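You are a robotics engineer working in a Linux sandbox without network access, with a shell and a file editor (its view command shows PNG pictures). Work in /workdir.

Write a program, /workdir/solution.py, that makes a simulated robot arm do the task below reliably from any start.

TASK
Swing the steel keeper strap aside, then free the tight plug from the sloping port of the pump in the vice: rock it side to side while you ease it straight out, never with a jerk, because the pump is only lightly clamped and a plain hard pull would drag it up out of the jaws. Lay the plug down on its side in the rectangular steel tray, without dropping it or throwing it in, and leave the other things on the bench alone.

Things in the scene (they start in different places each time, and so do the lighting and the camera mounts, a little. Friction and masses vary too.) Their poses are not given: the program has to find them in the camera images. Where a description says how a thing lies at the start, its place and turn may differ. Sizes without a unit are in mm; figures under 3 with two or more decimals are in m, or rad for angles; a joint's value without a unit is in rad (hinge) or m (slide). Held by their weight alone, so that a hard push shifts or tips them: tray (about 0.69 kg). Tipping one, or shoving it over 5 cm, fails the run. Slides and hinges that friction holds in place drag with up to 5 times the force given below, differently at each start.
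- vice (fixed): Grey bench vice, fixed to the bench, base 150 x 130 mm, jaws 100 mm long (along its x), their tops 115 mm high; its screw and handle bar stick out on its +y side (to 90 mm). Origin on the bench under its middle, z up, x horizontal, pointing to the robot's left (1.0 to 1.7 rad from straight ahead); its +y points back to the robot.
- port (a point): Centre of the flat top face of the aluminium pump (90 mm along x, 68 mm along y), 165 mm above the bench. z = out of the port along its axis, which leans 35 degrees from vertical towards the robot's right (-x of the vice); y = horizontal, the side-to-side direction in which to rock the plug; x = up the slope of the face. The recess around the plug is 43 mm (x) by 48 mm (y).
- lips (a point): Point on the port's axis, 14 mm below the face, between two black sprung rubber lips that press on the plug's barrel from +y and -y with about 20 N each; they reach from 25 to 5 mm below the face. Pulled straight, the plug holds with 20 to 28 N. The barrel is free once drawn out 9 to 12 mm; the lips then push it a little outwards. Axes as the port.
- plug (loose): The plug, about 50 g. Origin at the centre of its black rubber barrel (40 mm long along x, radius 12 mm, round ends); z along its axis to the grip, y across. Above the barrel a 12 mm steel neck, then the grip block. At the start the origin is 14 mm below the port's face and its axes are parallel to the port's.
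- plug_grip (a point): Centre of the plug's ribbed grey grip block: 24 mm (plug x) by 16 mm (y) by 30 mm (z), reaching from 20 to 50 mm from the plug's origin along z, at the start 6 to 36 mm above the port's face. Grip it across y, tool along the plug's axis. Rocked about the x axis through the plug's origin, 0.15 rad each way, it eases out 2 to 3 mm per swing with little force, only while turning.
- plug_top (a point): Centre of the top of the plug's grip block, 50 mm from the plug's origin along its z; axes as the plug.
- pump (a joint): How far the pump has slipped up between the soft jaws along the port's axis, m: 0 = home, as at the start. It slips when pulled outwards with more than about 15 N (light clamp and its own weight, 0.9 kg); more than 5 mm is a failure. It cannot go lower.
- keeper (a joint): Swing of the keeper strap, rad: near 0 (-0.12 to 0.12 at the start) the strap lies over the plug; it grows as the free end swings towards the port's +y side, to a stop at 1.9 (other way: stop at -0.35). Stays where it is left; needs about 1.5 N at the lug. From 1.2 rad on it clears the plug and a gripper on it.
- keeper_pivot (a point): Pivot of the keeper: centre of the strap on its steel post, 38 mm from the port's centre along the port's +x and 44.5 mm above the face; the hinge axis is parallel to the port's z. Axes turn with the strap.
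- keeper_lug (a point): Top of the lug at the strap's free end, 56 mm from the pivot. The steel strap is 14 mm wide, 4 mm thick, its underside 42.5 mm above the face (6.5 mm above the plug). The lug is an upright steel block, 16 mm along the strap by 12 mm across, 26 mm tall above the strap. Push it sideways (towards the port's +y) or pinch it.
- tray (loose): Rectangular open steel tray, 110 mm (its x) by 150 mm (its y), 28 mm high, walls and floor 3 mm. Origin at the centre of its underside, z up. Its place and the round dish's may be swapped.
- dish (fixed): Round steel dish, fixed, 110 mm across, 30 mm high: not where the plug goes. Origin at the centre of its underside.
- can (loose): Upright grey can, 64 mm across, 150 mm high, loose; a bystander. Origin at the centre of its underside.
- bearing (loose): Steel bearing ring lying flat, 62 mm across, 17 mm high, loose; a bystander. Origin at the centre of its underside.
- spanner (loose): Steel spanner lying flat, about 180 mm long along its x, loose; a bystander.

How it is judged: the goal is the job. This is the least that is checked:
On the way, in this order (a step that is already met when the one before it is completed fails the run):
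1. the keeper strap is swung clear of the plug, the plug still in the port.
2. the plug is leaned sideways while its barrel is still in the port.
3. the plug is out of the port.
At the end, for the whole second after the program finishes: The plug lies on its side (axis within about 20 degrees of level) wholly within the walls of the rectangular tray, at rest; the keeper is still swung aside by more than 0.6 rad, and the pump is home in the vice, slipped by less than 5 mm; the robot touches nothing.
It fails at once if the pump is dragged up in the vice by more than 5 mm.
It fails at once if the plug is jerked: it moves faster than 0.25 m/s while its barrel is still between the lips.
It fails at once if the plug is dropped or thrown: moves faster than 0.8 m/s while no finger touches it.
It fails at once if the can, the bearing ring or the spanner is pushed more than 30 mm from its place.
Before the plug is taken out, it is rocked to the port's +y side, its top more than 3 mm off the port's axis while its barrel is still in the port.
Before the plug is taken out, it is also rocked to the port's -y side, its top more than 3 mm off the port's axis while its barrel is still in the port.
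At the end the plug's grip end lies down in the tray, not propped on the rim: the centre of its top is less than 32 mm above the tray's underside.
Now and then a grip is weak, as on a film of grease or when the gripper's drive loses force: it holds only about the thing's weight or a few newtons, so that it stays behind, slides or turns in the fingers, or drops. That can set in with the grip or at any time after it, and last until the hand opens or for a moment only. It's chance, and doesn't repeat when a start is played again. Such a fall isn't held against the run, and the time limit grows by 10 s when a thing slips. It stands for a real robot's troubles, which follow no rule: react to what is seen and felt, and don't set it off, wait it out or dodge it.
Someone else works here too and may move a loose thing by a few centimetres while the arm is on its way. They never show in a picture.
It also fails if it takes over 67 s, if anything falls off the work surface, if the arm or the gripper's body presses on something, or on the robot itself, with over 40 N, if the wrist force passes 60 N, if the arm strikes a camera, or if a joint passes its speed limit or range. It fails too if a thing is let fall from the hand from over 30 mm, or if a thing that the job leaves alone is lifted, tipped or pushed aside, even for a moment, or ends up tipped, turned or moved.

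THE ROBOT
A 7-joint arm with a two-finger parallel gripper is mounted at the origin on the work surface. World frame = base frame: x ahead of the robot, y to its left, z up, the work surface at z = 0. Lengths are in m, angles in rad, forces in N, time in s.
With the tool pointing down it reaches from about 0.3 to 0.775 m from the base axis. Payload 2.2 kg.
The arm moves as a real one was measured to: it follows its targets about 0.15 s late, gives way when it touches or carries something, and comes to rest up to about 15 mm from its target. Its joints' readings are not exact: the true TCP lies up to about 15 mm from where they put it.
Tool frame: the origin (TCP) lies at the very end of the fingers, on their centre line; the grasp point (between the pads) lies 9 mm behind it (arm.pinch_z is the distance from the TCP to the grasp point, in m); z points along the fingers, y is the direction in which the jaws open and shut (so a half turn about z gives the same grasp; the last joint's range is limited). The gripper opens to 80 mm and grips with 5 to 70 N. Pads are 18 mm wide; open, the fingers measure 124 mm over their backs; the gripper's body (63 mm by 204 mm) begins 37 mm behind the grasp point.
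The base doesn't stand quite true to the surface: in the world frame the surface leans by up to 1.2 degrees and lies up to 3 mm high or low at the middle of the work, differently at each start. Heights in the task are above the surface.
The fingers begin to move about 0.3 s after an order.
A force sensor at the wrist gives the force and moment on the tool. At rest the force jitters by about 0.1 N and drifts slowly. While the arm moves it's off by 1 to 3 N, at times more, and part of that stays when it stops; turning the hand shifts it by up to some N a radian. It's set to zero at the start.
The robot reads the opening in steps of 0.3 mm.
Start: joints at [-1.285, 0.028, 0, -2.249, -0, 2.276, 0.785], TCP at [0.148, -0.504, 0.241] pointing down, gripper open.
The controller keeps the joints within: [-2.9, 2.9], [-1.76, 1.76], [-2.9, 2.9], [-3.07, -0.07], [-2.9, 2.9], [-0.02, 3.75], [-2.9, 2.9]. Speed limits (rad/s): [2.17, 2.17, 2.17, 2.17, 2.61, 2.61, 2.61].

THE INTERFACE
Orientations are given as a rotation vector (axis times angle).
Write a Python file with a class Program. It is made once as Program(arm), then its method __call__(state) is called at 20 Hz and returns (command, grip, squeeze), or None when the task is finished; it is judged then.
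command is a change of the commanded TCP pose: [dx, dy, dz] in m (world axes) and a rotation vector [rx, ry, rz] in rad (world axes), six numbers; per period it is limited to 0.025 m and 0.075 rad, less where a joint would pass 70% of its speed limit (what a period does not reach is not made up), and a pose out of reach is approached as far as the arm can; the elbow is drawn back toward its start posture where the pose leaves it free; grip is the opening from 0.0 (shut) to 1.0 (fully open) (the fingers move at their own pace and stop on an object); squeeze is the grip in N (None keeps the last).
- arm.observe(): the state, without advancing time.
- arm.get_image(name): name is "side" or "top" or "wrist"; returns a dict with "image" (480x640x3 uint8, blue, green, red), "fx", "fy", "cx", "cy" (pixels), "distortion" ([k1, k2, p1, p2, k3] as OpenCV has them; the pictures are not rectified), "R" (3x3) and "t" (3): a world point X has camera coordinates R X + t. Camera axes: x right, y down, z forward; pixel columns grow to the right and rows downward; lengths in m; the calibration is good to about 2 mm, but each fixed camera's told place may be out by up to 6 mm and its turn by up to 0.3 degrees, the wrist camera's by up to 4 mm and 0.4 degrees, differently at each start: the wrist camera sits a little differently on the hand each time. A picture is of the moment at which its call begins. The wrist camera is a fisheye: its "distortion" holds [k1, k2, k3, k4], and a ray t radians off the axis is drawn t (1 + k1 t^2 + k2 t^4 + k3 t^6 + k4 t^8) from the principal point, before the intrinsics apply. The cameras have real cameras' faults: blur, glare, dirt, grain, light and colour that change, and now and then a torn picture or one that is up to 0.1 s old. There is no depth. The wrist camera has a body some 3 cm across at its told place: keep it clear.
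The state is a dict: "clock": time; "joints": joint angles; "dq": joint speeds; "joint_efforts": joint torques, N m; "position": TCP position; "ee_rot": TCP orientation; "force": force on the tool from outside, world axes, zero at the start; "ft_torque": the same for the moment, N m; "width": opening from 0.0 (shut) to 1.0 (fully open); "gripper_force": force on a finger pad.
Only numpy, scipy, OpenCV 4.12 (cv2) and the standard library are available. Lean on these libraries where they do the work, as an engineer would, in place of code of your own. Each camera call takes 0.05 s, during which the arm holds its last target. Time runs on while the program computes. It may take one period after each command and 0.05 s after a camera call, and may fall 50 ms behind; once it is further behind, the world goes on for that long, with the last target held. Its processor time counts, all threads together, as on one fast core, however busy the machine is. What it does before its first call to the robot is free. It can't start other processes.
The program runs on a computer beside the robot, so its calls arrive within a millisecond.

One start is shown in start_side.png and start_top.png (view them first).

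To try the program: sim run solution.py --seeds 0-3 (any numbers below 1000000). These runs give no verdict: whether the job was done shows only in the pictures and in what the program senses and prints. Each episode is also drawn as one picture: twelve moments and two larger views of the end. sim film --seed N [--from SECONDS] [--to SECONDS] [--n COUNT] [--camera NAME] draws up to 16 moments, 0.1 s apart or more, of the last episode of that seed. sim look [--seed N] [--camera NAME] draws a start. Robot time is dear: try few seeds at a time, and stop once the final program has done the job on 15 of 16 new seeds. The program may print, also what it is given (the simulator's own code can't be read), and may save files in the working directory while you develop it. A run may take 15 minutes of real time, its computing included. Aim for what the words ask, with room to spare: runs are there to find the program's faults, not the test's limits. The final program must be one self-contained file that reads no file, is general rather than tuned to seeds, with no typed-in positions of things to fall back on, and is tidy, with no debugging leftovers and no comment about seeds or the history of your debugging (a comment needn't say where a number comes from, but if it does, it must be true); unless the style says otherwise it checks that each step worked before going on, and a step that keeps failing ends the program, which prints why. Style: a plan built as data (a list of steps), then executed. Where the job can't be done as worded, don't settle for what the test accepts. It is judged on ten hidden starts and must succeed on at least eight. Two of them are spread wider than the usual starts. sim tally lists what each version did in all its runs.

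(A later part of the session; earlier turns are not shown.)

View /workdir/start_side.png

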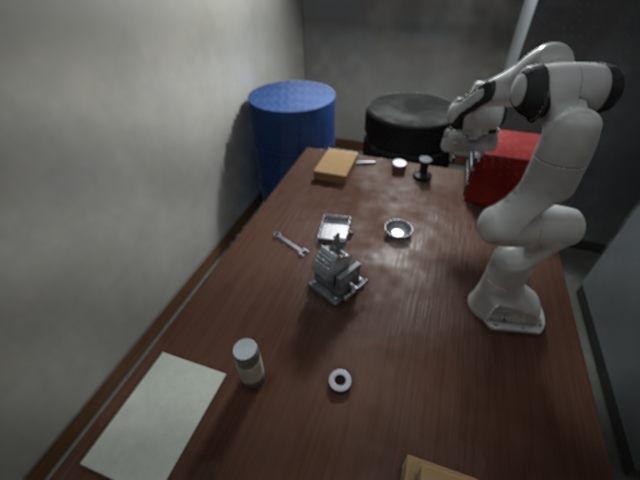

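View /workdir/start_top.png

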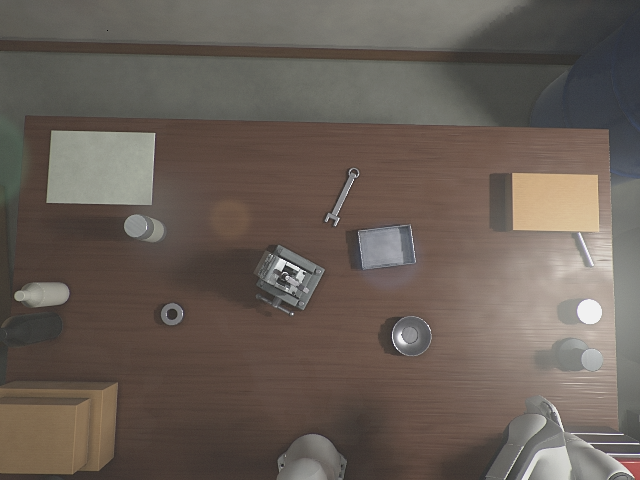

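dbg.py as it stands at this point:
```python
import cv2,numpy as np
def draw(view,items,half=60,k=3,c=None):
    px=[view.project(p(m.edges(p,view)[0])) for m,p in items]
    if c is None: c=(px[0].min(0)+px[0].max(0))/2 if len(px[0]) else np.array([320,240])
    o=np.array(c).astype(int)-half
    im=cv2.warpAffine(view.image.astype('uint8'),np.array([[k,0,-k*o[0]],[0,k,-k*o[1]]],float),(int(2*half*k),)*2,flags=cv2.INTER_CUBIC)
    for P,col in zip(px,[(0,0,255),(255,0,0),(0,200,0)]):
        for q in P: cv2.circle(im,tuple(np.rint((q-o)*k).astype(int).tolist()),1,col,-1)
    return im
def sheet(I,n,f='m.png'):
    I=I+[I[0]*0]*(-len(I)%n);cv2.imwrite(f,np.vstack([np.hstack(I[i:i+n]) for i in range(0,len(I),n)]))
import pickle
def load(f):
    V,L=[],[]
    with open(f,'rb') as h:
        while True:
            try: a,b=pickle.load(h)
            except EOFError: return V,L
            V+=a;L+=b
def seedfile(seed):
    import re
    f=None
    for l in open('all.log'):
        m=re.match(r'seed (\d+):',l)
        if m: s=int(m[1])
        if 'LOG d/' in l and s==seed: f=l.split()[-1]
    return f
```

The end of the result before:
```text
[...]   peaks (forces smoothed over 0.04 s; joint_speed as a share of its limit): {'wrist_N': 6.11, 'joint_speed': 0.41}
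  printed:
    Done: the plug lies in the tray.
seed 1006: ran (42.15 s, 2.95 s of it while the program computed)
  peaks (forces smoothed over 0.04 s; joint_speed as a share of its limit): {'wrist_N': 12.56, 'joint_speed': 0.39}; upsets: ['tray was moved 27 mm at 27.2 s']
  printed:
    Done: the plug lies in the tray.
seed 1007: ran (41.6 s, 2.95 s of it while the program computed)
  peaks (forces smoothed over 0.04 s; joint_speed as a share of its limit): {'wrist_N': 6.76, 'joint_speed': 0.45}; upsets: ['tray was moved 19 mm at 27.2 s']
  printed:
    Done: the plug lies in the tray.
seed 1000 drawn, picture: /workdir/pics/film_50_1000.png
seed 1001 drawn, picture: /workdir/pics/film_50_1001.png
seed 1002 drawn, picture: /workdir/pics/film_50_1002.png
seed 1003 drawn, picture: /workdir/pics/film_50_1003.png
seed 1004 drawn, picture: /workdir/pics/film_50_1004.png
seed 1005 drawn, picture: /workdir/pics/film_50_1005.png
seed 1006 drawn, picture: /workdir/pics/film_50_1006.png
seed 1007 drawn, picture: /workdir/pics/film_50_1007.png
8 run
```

```bash
cd /workdir; sim run solution.py --seeds 1008-1015 | tee f2.log | grep -v drawn; python3 - <<'E'
from dbg import *;import re
I=[]
for s,f in re.findall(r'seed (\d+) drawn, picture: (\S+)',open('f1.log').read()+open('f2.log').read()):
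    i=cv2.resize(cv2.imread(f)[675:],None,fx=.55,fy=.55,interpolation=cv2.INTER_AREA);cv2.putText(i,s,(5,240),0,.7,(0,0,255),2);I.append(i)
sheet(I,3)
E
```

View /workdir/m.png

```text
seed 1008: ran (41.96 s, 2.76 s of it while the program computed)
  peaks (forces smoothed over 0.04 s; joint_speed as a share of its limit): {'wrist_N': 8.04, 'joint_speed': 0.38}; upsets: ['tray was moved 19 mm at 2.4 s']
  printed:
    Done: the plug lies in the tray.
seed 1009: ran (40.2 s, 3.05 s of it while the program computed)
  peaks (forces smoothed over 0.04 s; joint_speed as a share of its limit): {'wrist_N': 11.11, 'joint_speed': 0.38}; upsets: ['tray was moved 32 mm at 26.3 s']
  printed:
    Done: the plug lies in the tray.
seed 1010: ran (40.68 s, 3.08 s of it while the program computed)
  peaks (forces smoothed over 0.04 s; joint_speed as a share of its limit): {'wrist_N': 7.12, 'joint_speed': 0.43}
  printed:
    Done: the plug lies in the tray.
seed 1011: ran (48.01 s, 2.86 s of it while the program computed)
  peaks (forces smoothed over 0.04 s; joint_speed as a share of its limit): {'wrist_N': 13.56, 'joint_speed': 0.48}; upsets: ['tray was moved 32 mm at 33.1 s']
  printed:
    Done: the plug lies in the tray.
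seed 1012: ran (42.38 s, 3.03 s of it while the program computed)
  peaks (forces smoothed over 0.04 s; joint_speed as a share of its limit): {'wrist_N': 9.6, 'joint_speed': 0.36}
  printed:
    Done: the plug lies in the tray.
seed 1013: ran (40.4 s, 2.8 s of it while the program computed)
  peaks (forces smoothed over 0.04 s; joint_speed as a share of its limit): {'wrist_N': 7.7, 'joint_speed': 0.44}; upsets: ['tray was moved 30 mm at 25.7 s']
  printed:
    Done: the plug lies in the tray.
seed 1014: ran (42.25 s, 3.2 s of it while the program computed)
  peaks (forces smoothed over 0.04 s; joint_speed as a share of its limit): {'wrist_N': 12.55, 'joint_speed': 0.39}
  printed:
    Done: the plug lies in the tray.
seed 1015: ran (47.29 s, 3.24 s of it while the program computed)
  peaks (forces smoothed over 0.04 s; joint_speed as a share of its limit): {'wrist_N': 13.62, 'joint_speed': 0.48}; upsets: ['tray was moved 29 mm at 32.1 s']
  printed:
    Done: the plug lies in the tray.
8 run
```

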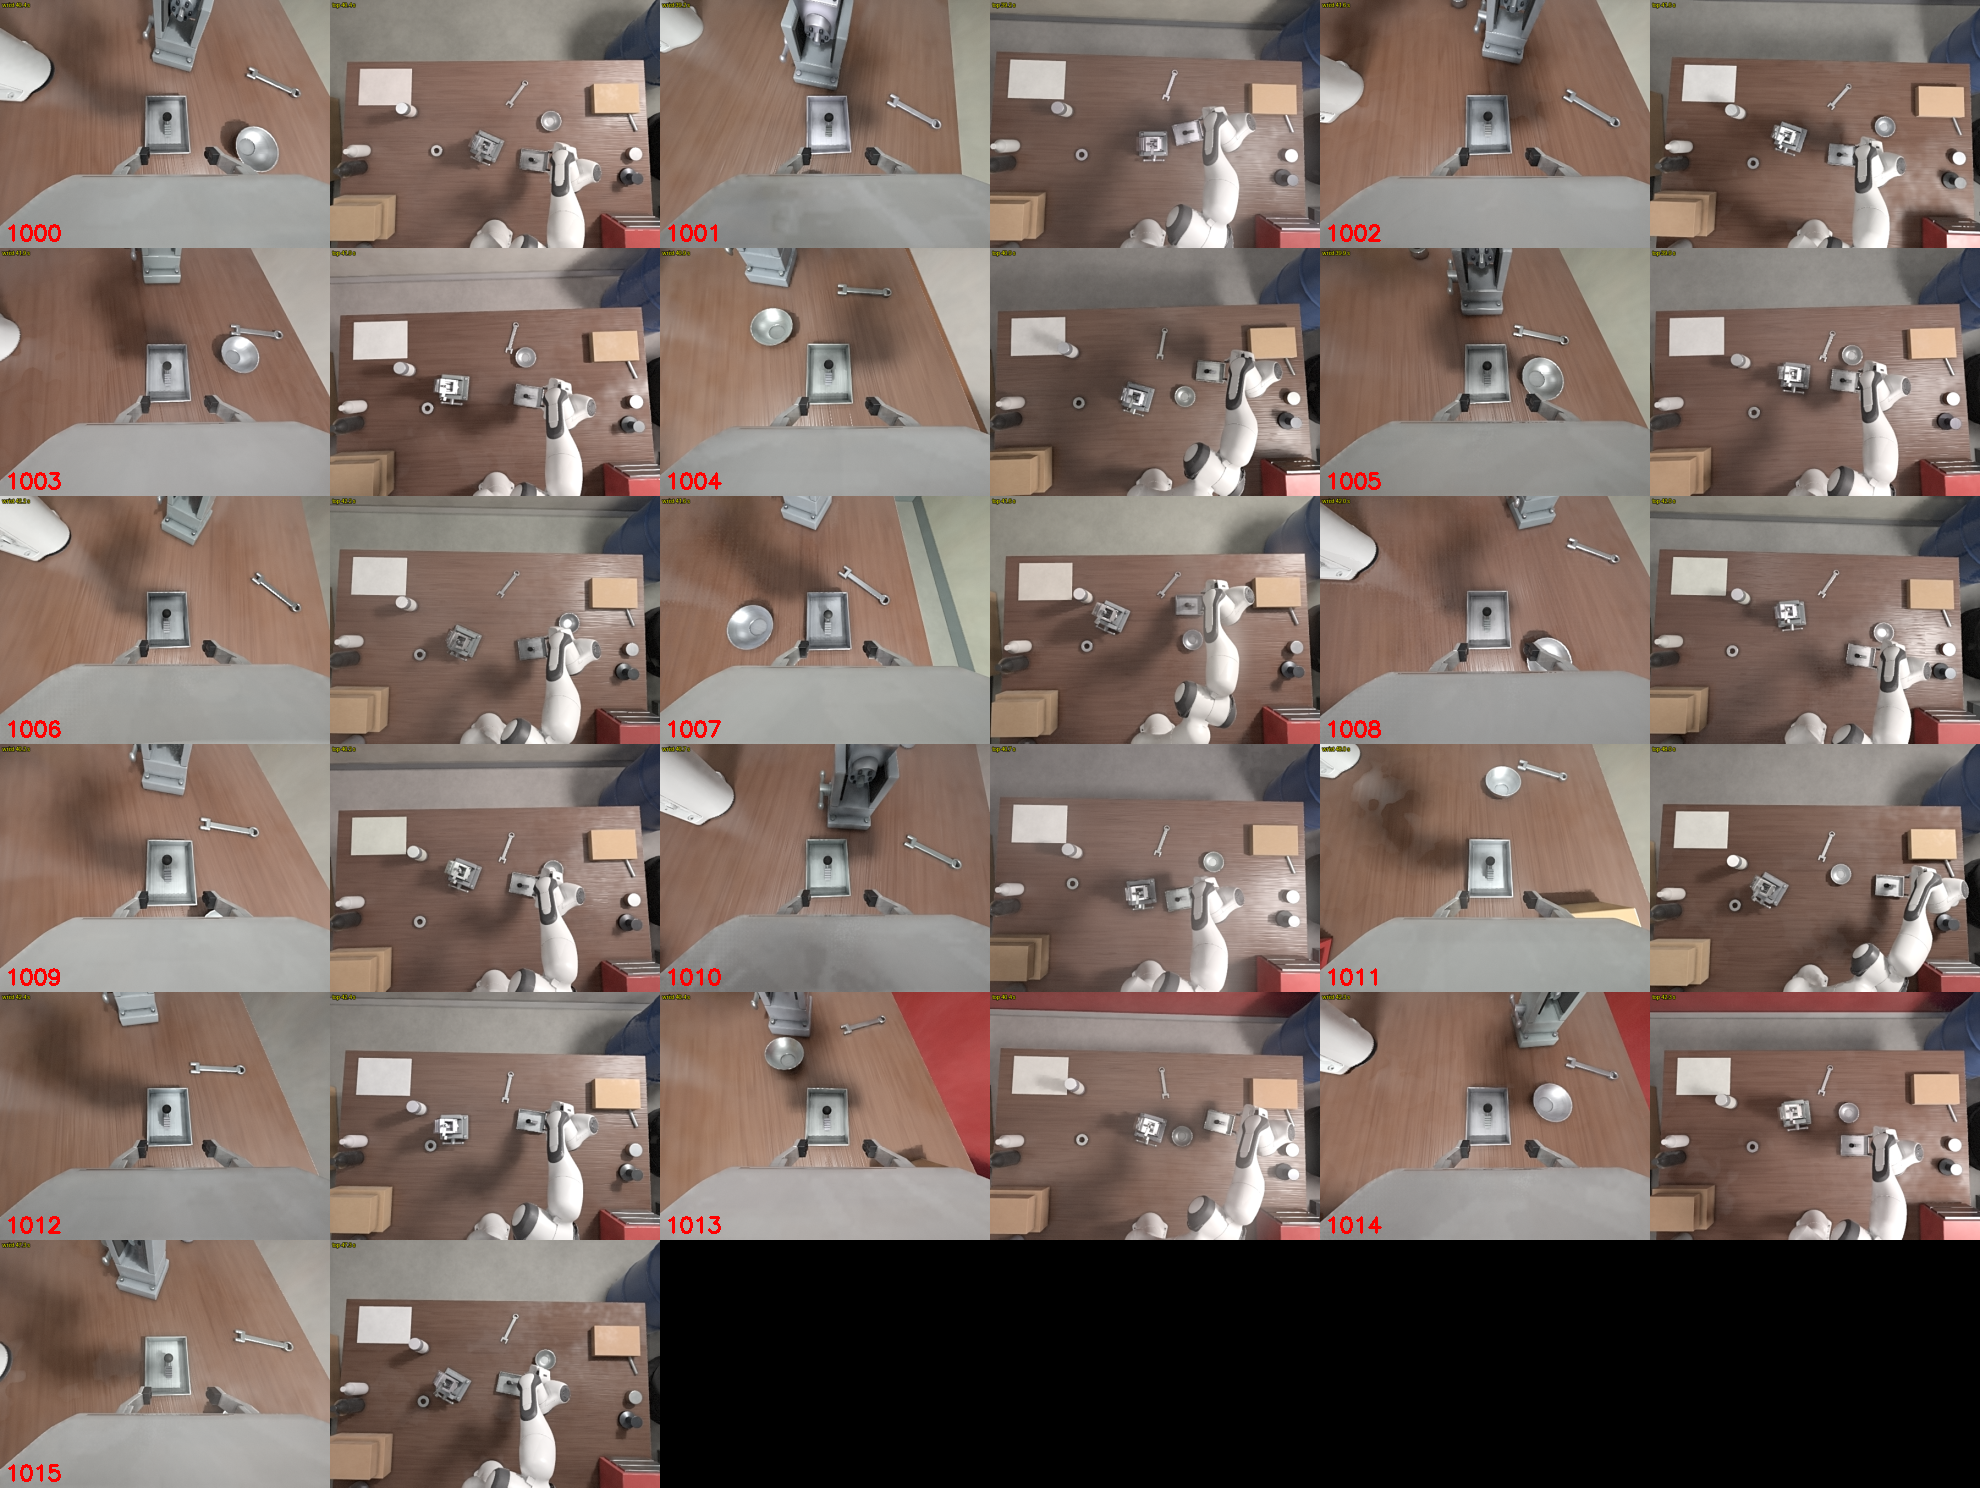

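```bash
cd /workdir; python3 - <<'E'
import subprocess,cv2,numpy as np
R=[]
for s in (1011,1015):
    a,b=[cv2.imread(subprocess.run(f'sim film --seed {s} --from {t} --to {t+.1} --n 1 --camera top'.split(),capture_output=True,text=True).stdout.split()[-1]) for t in (0.1,46.8)]
    print(a.shape);h,w=a.shape[:2];c=lambda i:cv2.resize(i[int(.28*h):int(.75*h),int(.17*w):int(.65*w)],(660,485),interpolation=cv2.INTER_CUBIC)
    R.append(np.hstack([c(a),c(b),c(cv2.convertScaleAbs(cv2.absdiff(a,b),alpha=4))]))
cv2.imwrite('m.png',np.vstack(R))
E
sim tally | tail -40; sed -n 1,18p solution.py; grep -n '#' solution.py | sed -n 1,14p
```

View /workdir/m.png

```text
(450, 1200, 3)
(450, 1200, 3)
versions 1-11: 21 runs
version 12, dev.py: 1 runs, on seeds 18; peak wrist force 18 N, highest fall 106 mm, largest shift of a thing to be left alone 0 mm
version 13, dev.py: 1 runs, on seeds 19; peak wrist force 25 N, highest fall 93 mm, largest shift of a thing to be left alone 0 mm
version 14, dev.py: 6 runs, on seeds 19,112,137,139,165,216; peak wrist force 18 N, highest fall 0 mm, largest shift of a thing to be left alone 0 mm
version 15, dev.py: 4 runs, on seeds 19,112,139,216; peak wrist force 15 N, highest fall 0 mm, largest shift of a thing to be left alone 0 mm
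version 16, dev.py: 3 runs, on seeds 19,112,139; peak wrist force 12 N, highest fall 0 mm, largest shift of a thing to be left alone 0 mm
version 17, dev.py: 1 runs, on seeds 18; peak wrist force 10 N, highest fall 104 mm, largest shift of a thing to be left alone 0 mm
version 18, dev.py: 1 runs, on seeds 20; peak wrist force 9 N, highest fall 79 mm, largest shift of a thing to be left alone 0 mm
version 19, dev.py: 1 runs, on seeds 11; peak wrist force 9 N, highest fall 0 mm, largest shift of a thing to be left alone 0 mm
version 20, dev.py: 1 runs, on seeds 18; peak wrist force 10 N, highest fall 116 mm, largest shift of a thing to be left alone 0 mm
version 21, dev.py: 1 runs, on seeds 21; peak wrist force 12 N, highest fall 42 mm, largest shift of a thing to be left alone 0 mm
version 22, dev.py: 1 runs, on seeds 139; peak wrist force 14 N, highest fall 0 mm, largest shift of a thing to be left alone 0 mm
version 23, solution.py as it stands: 16 runs, on seeds 1000-1015; peak wrist force 14 N, highest fall 0 mm, largest shift of a thing to be left alone 0 mm
"""Free the plug from the pump in the vice and lay it down in the tray.

Things are found by fitting the edges of simple solid models to the pictures.
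The job itself is the list PLAN at the end of the file.
"""
from collections import deque, namedtuple
from itertools import product

import cv2
import numpy as np
from scipy.spatial import ConvexHull
from scipy.spatial.transform import Rotation

cv2.setNumThreads(1)

MM = 0.001
X, Y, Z = np.eye(3)

20:# ------------------------------------------------------------------ geometry
72:# -------------------------------------------------------------- solid models
149:PORT = at_mm(z=165, R=turn(-np.radians(35) * Y))     # in the vice's frame
195:BARREL_RADIUS, BARREL_HALF_SPAN = 12, 8              # mm; the span is between its ends' centres
203:# ------------------------------------------------------------------ pictures
210:        self.tool = tool                                   # given for the wrist camera only
214:        a, b, c = (s["image"] for s in shots)              # their median drops a torn picture
347:# ------------------------------------------------------------ finding things
408:    white = view.image[440:470, 250:400].mean((0, 1)) + 5          # the gripper's body
439:    rests = (at_mm(z=-2, R=turn(1.65 * X)), at_mm(z=6, R=turn(1.73 * Y)))   # on a broad or a narrow side
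450:# ------------------------------------------------------------------- the arm
453:FLIP = turn(np.pi * X)          # tool axes pointing into a frame's z, camera on its +x side
466:        self.trim = np.zeros(6)                 # added to the goal to cancel the arm's resting error
564:            self.sent = self.pose               # the controller dropped part of a move: order it again
```

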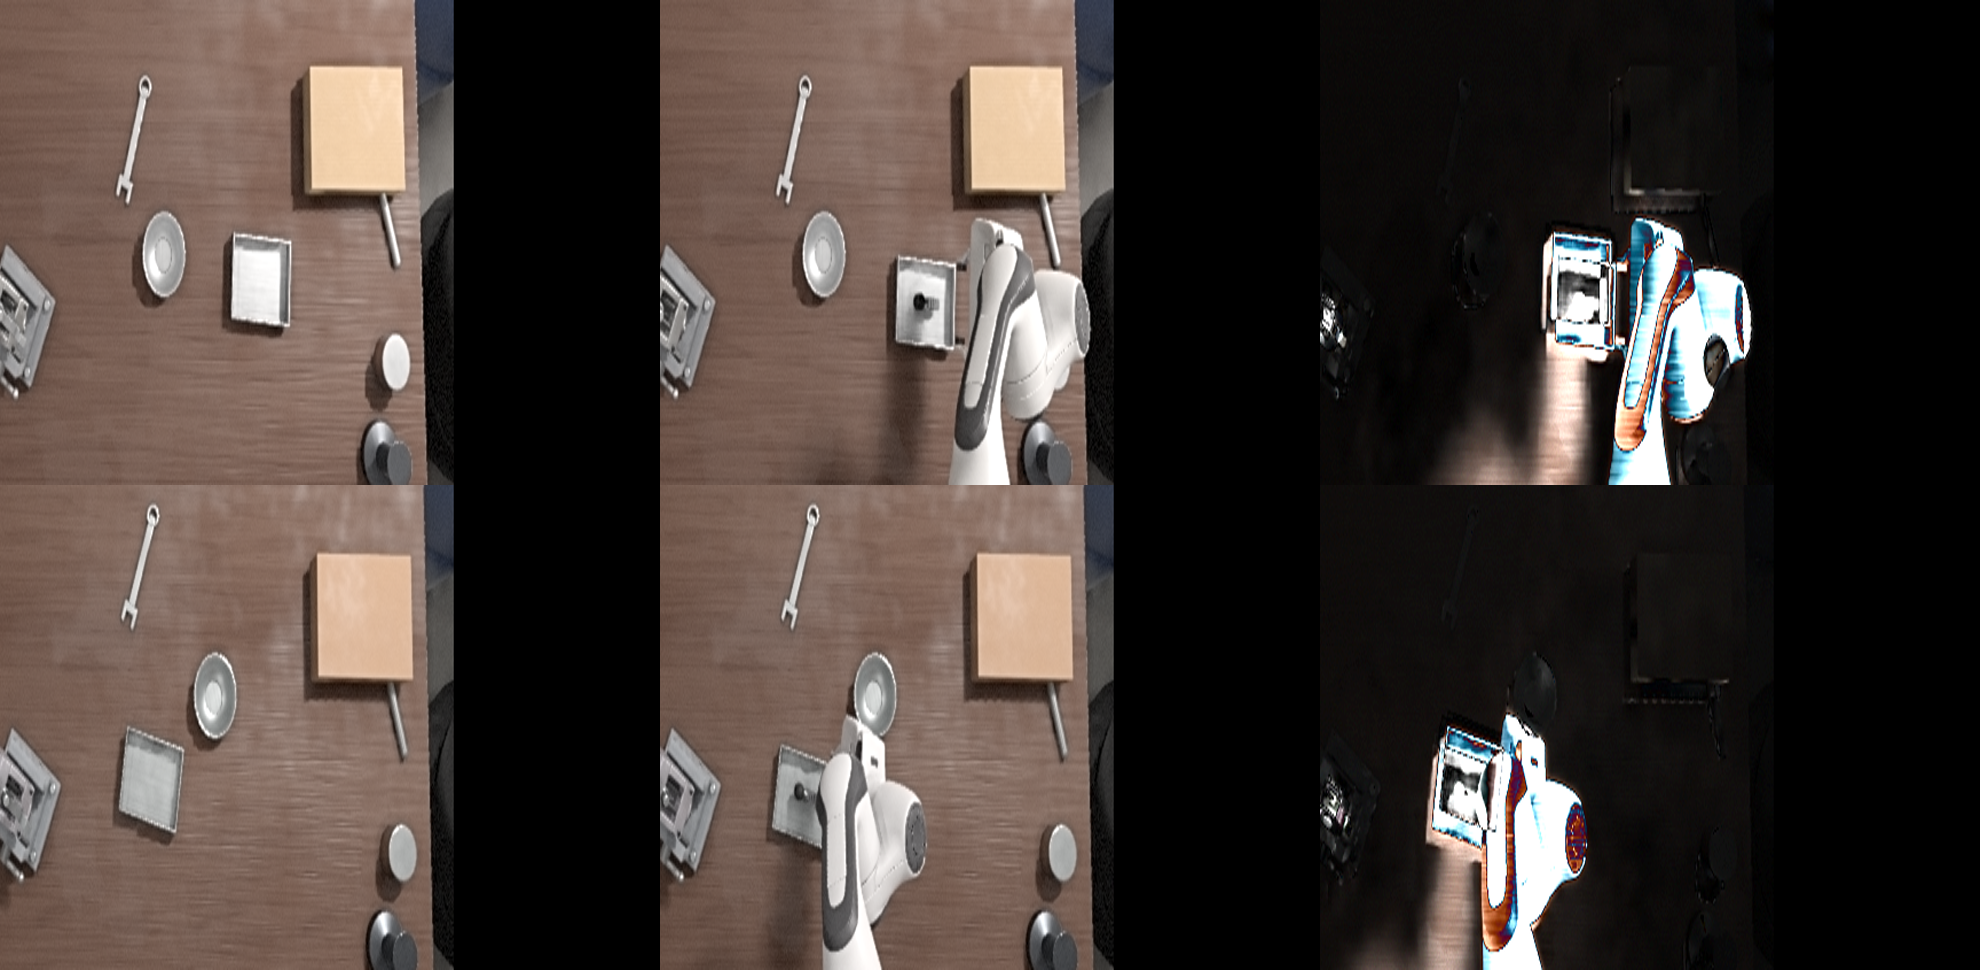

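```bash
cd /workdir; python3 - <<'E'
import subprocess,cv2,numpy as np
R=[]
for s in (1011,1015,139):
    a,b=[cv2.imread(subprocess.run(f'sim film --seed {s} --from {t} --to {t+.1} --n 1 --camera top'.split(),capture_output=True,text=True).stdout.split()[-1]) for t in (0.1,46.8)]
    c=lambda i:cv2.resize(i[215:325,145:275],None,fx=4,fy=4,interpolation=cv2.INTER_CUBIC)
    R.append(np.hstack([c(a),c(b),c(cv2.convertScaleAbs(cv2.absdiff(a,b),alpha=4))]))
cv2.imwrite('m.png',np.vstack(R))
E
grep -c 'tray was moved' f1.log f2.log; cat all.log f1.log f2.log | grep -o "upsets.*" | grep -v "^upsets: \['tray was moved [0-9]* mm at [0-9.]* s'\]"
```

View /workdir/m.png

```text
f1.log:6
f2.log:5
```

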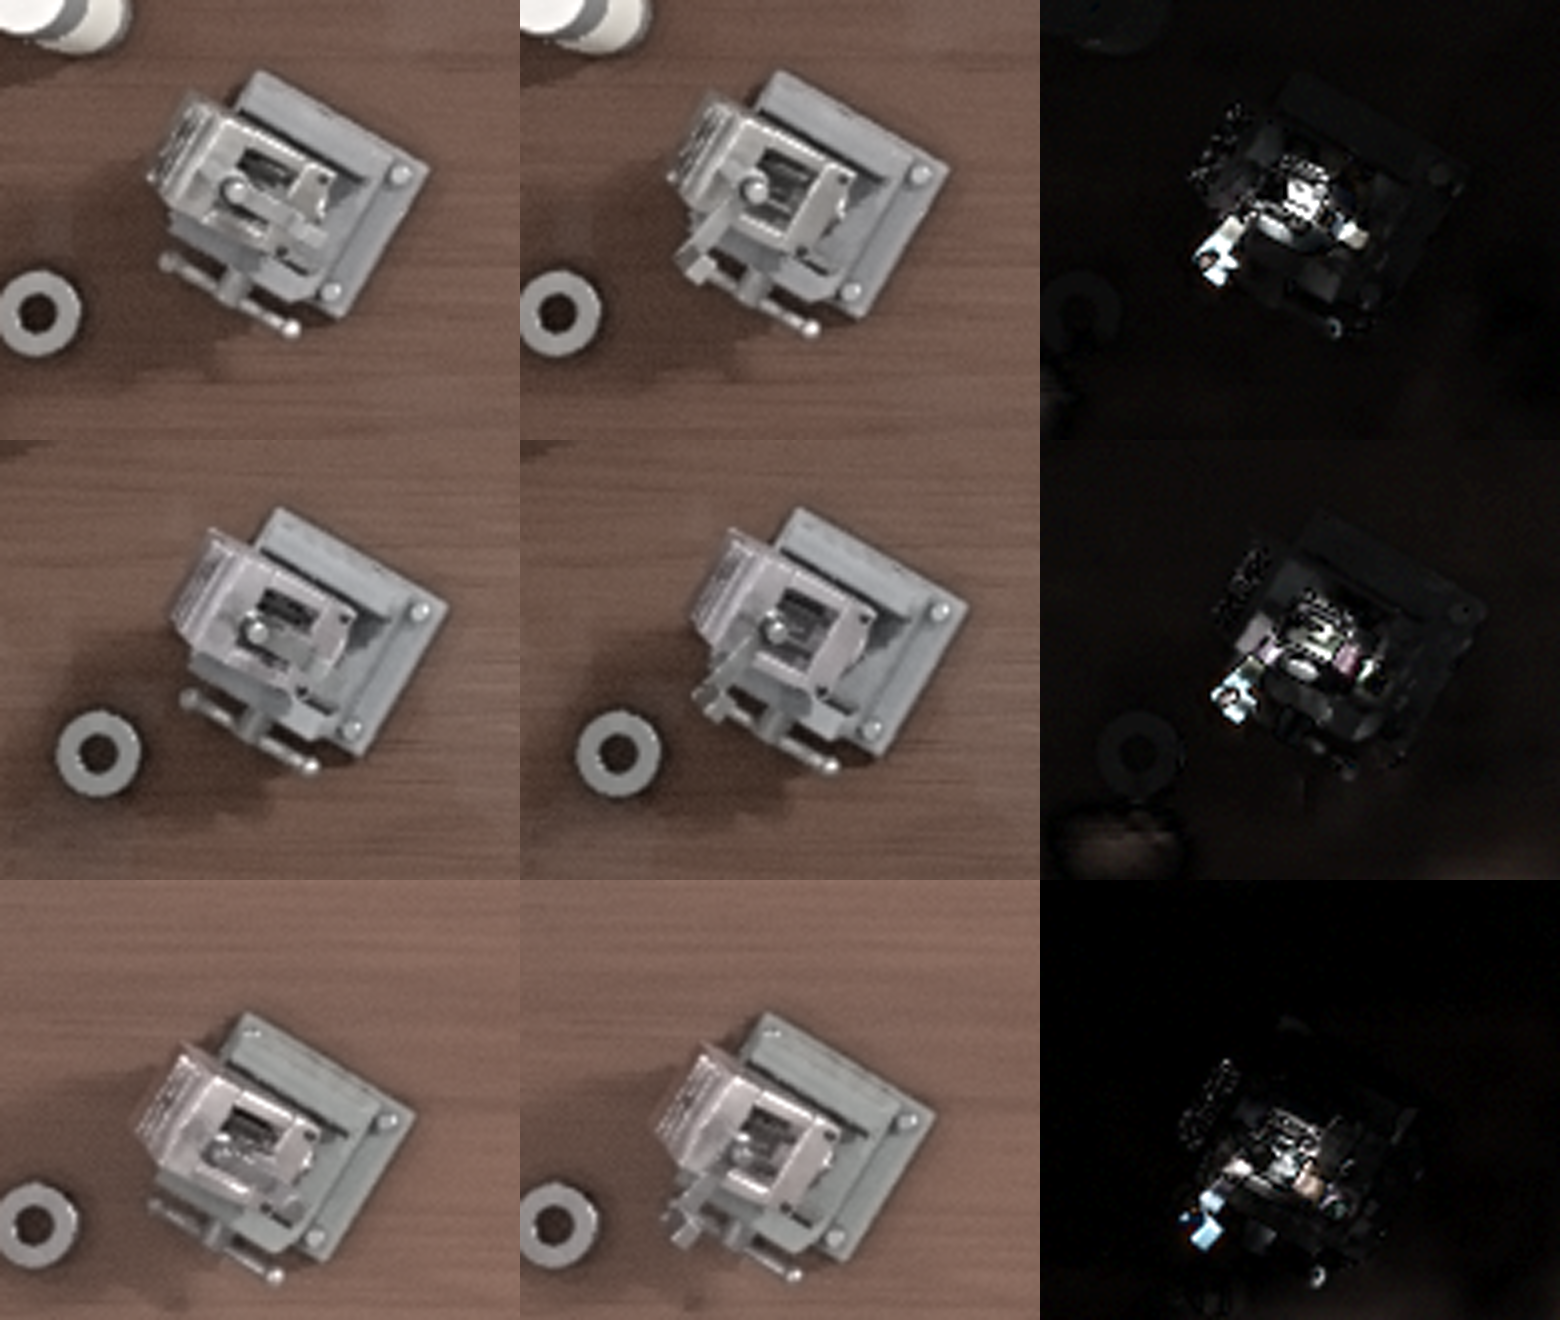

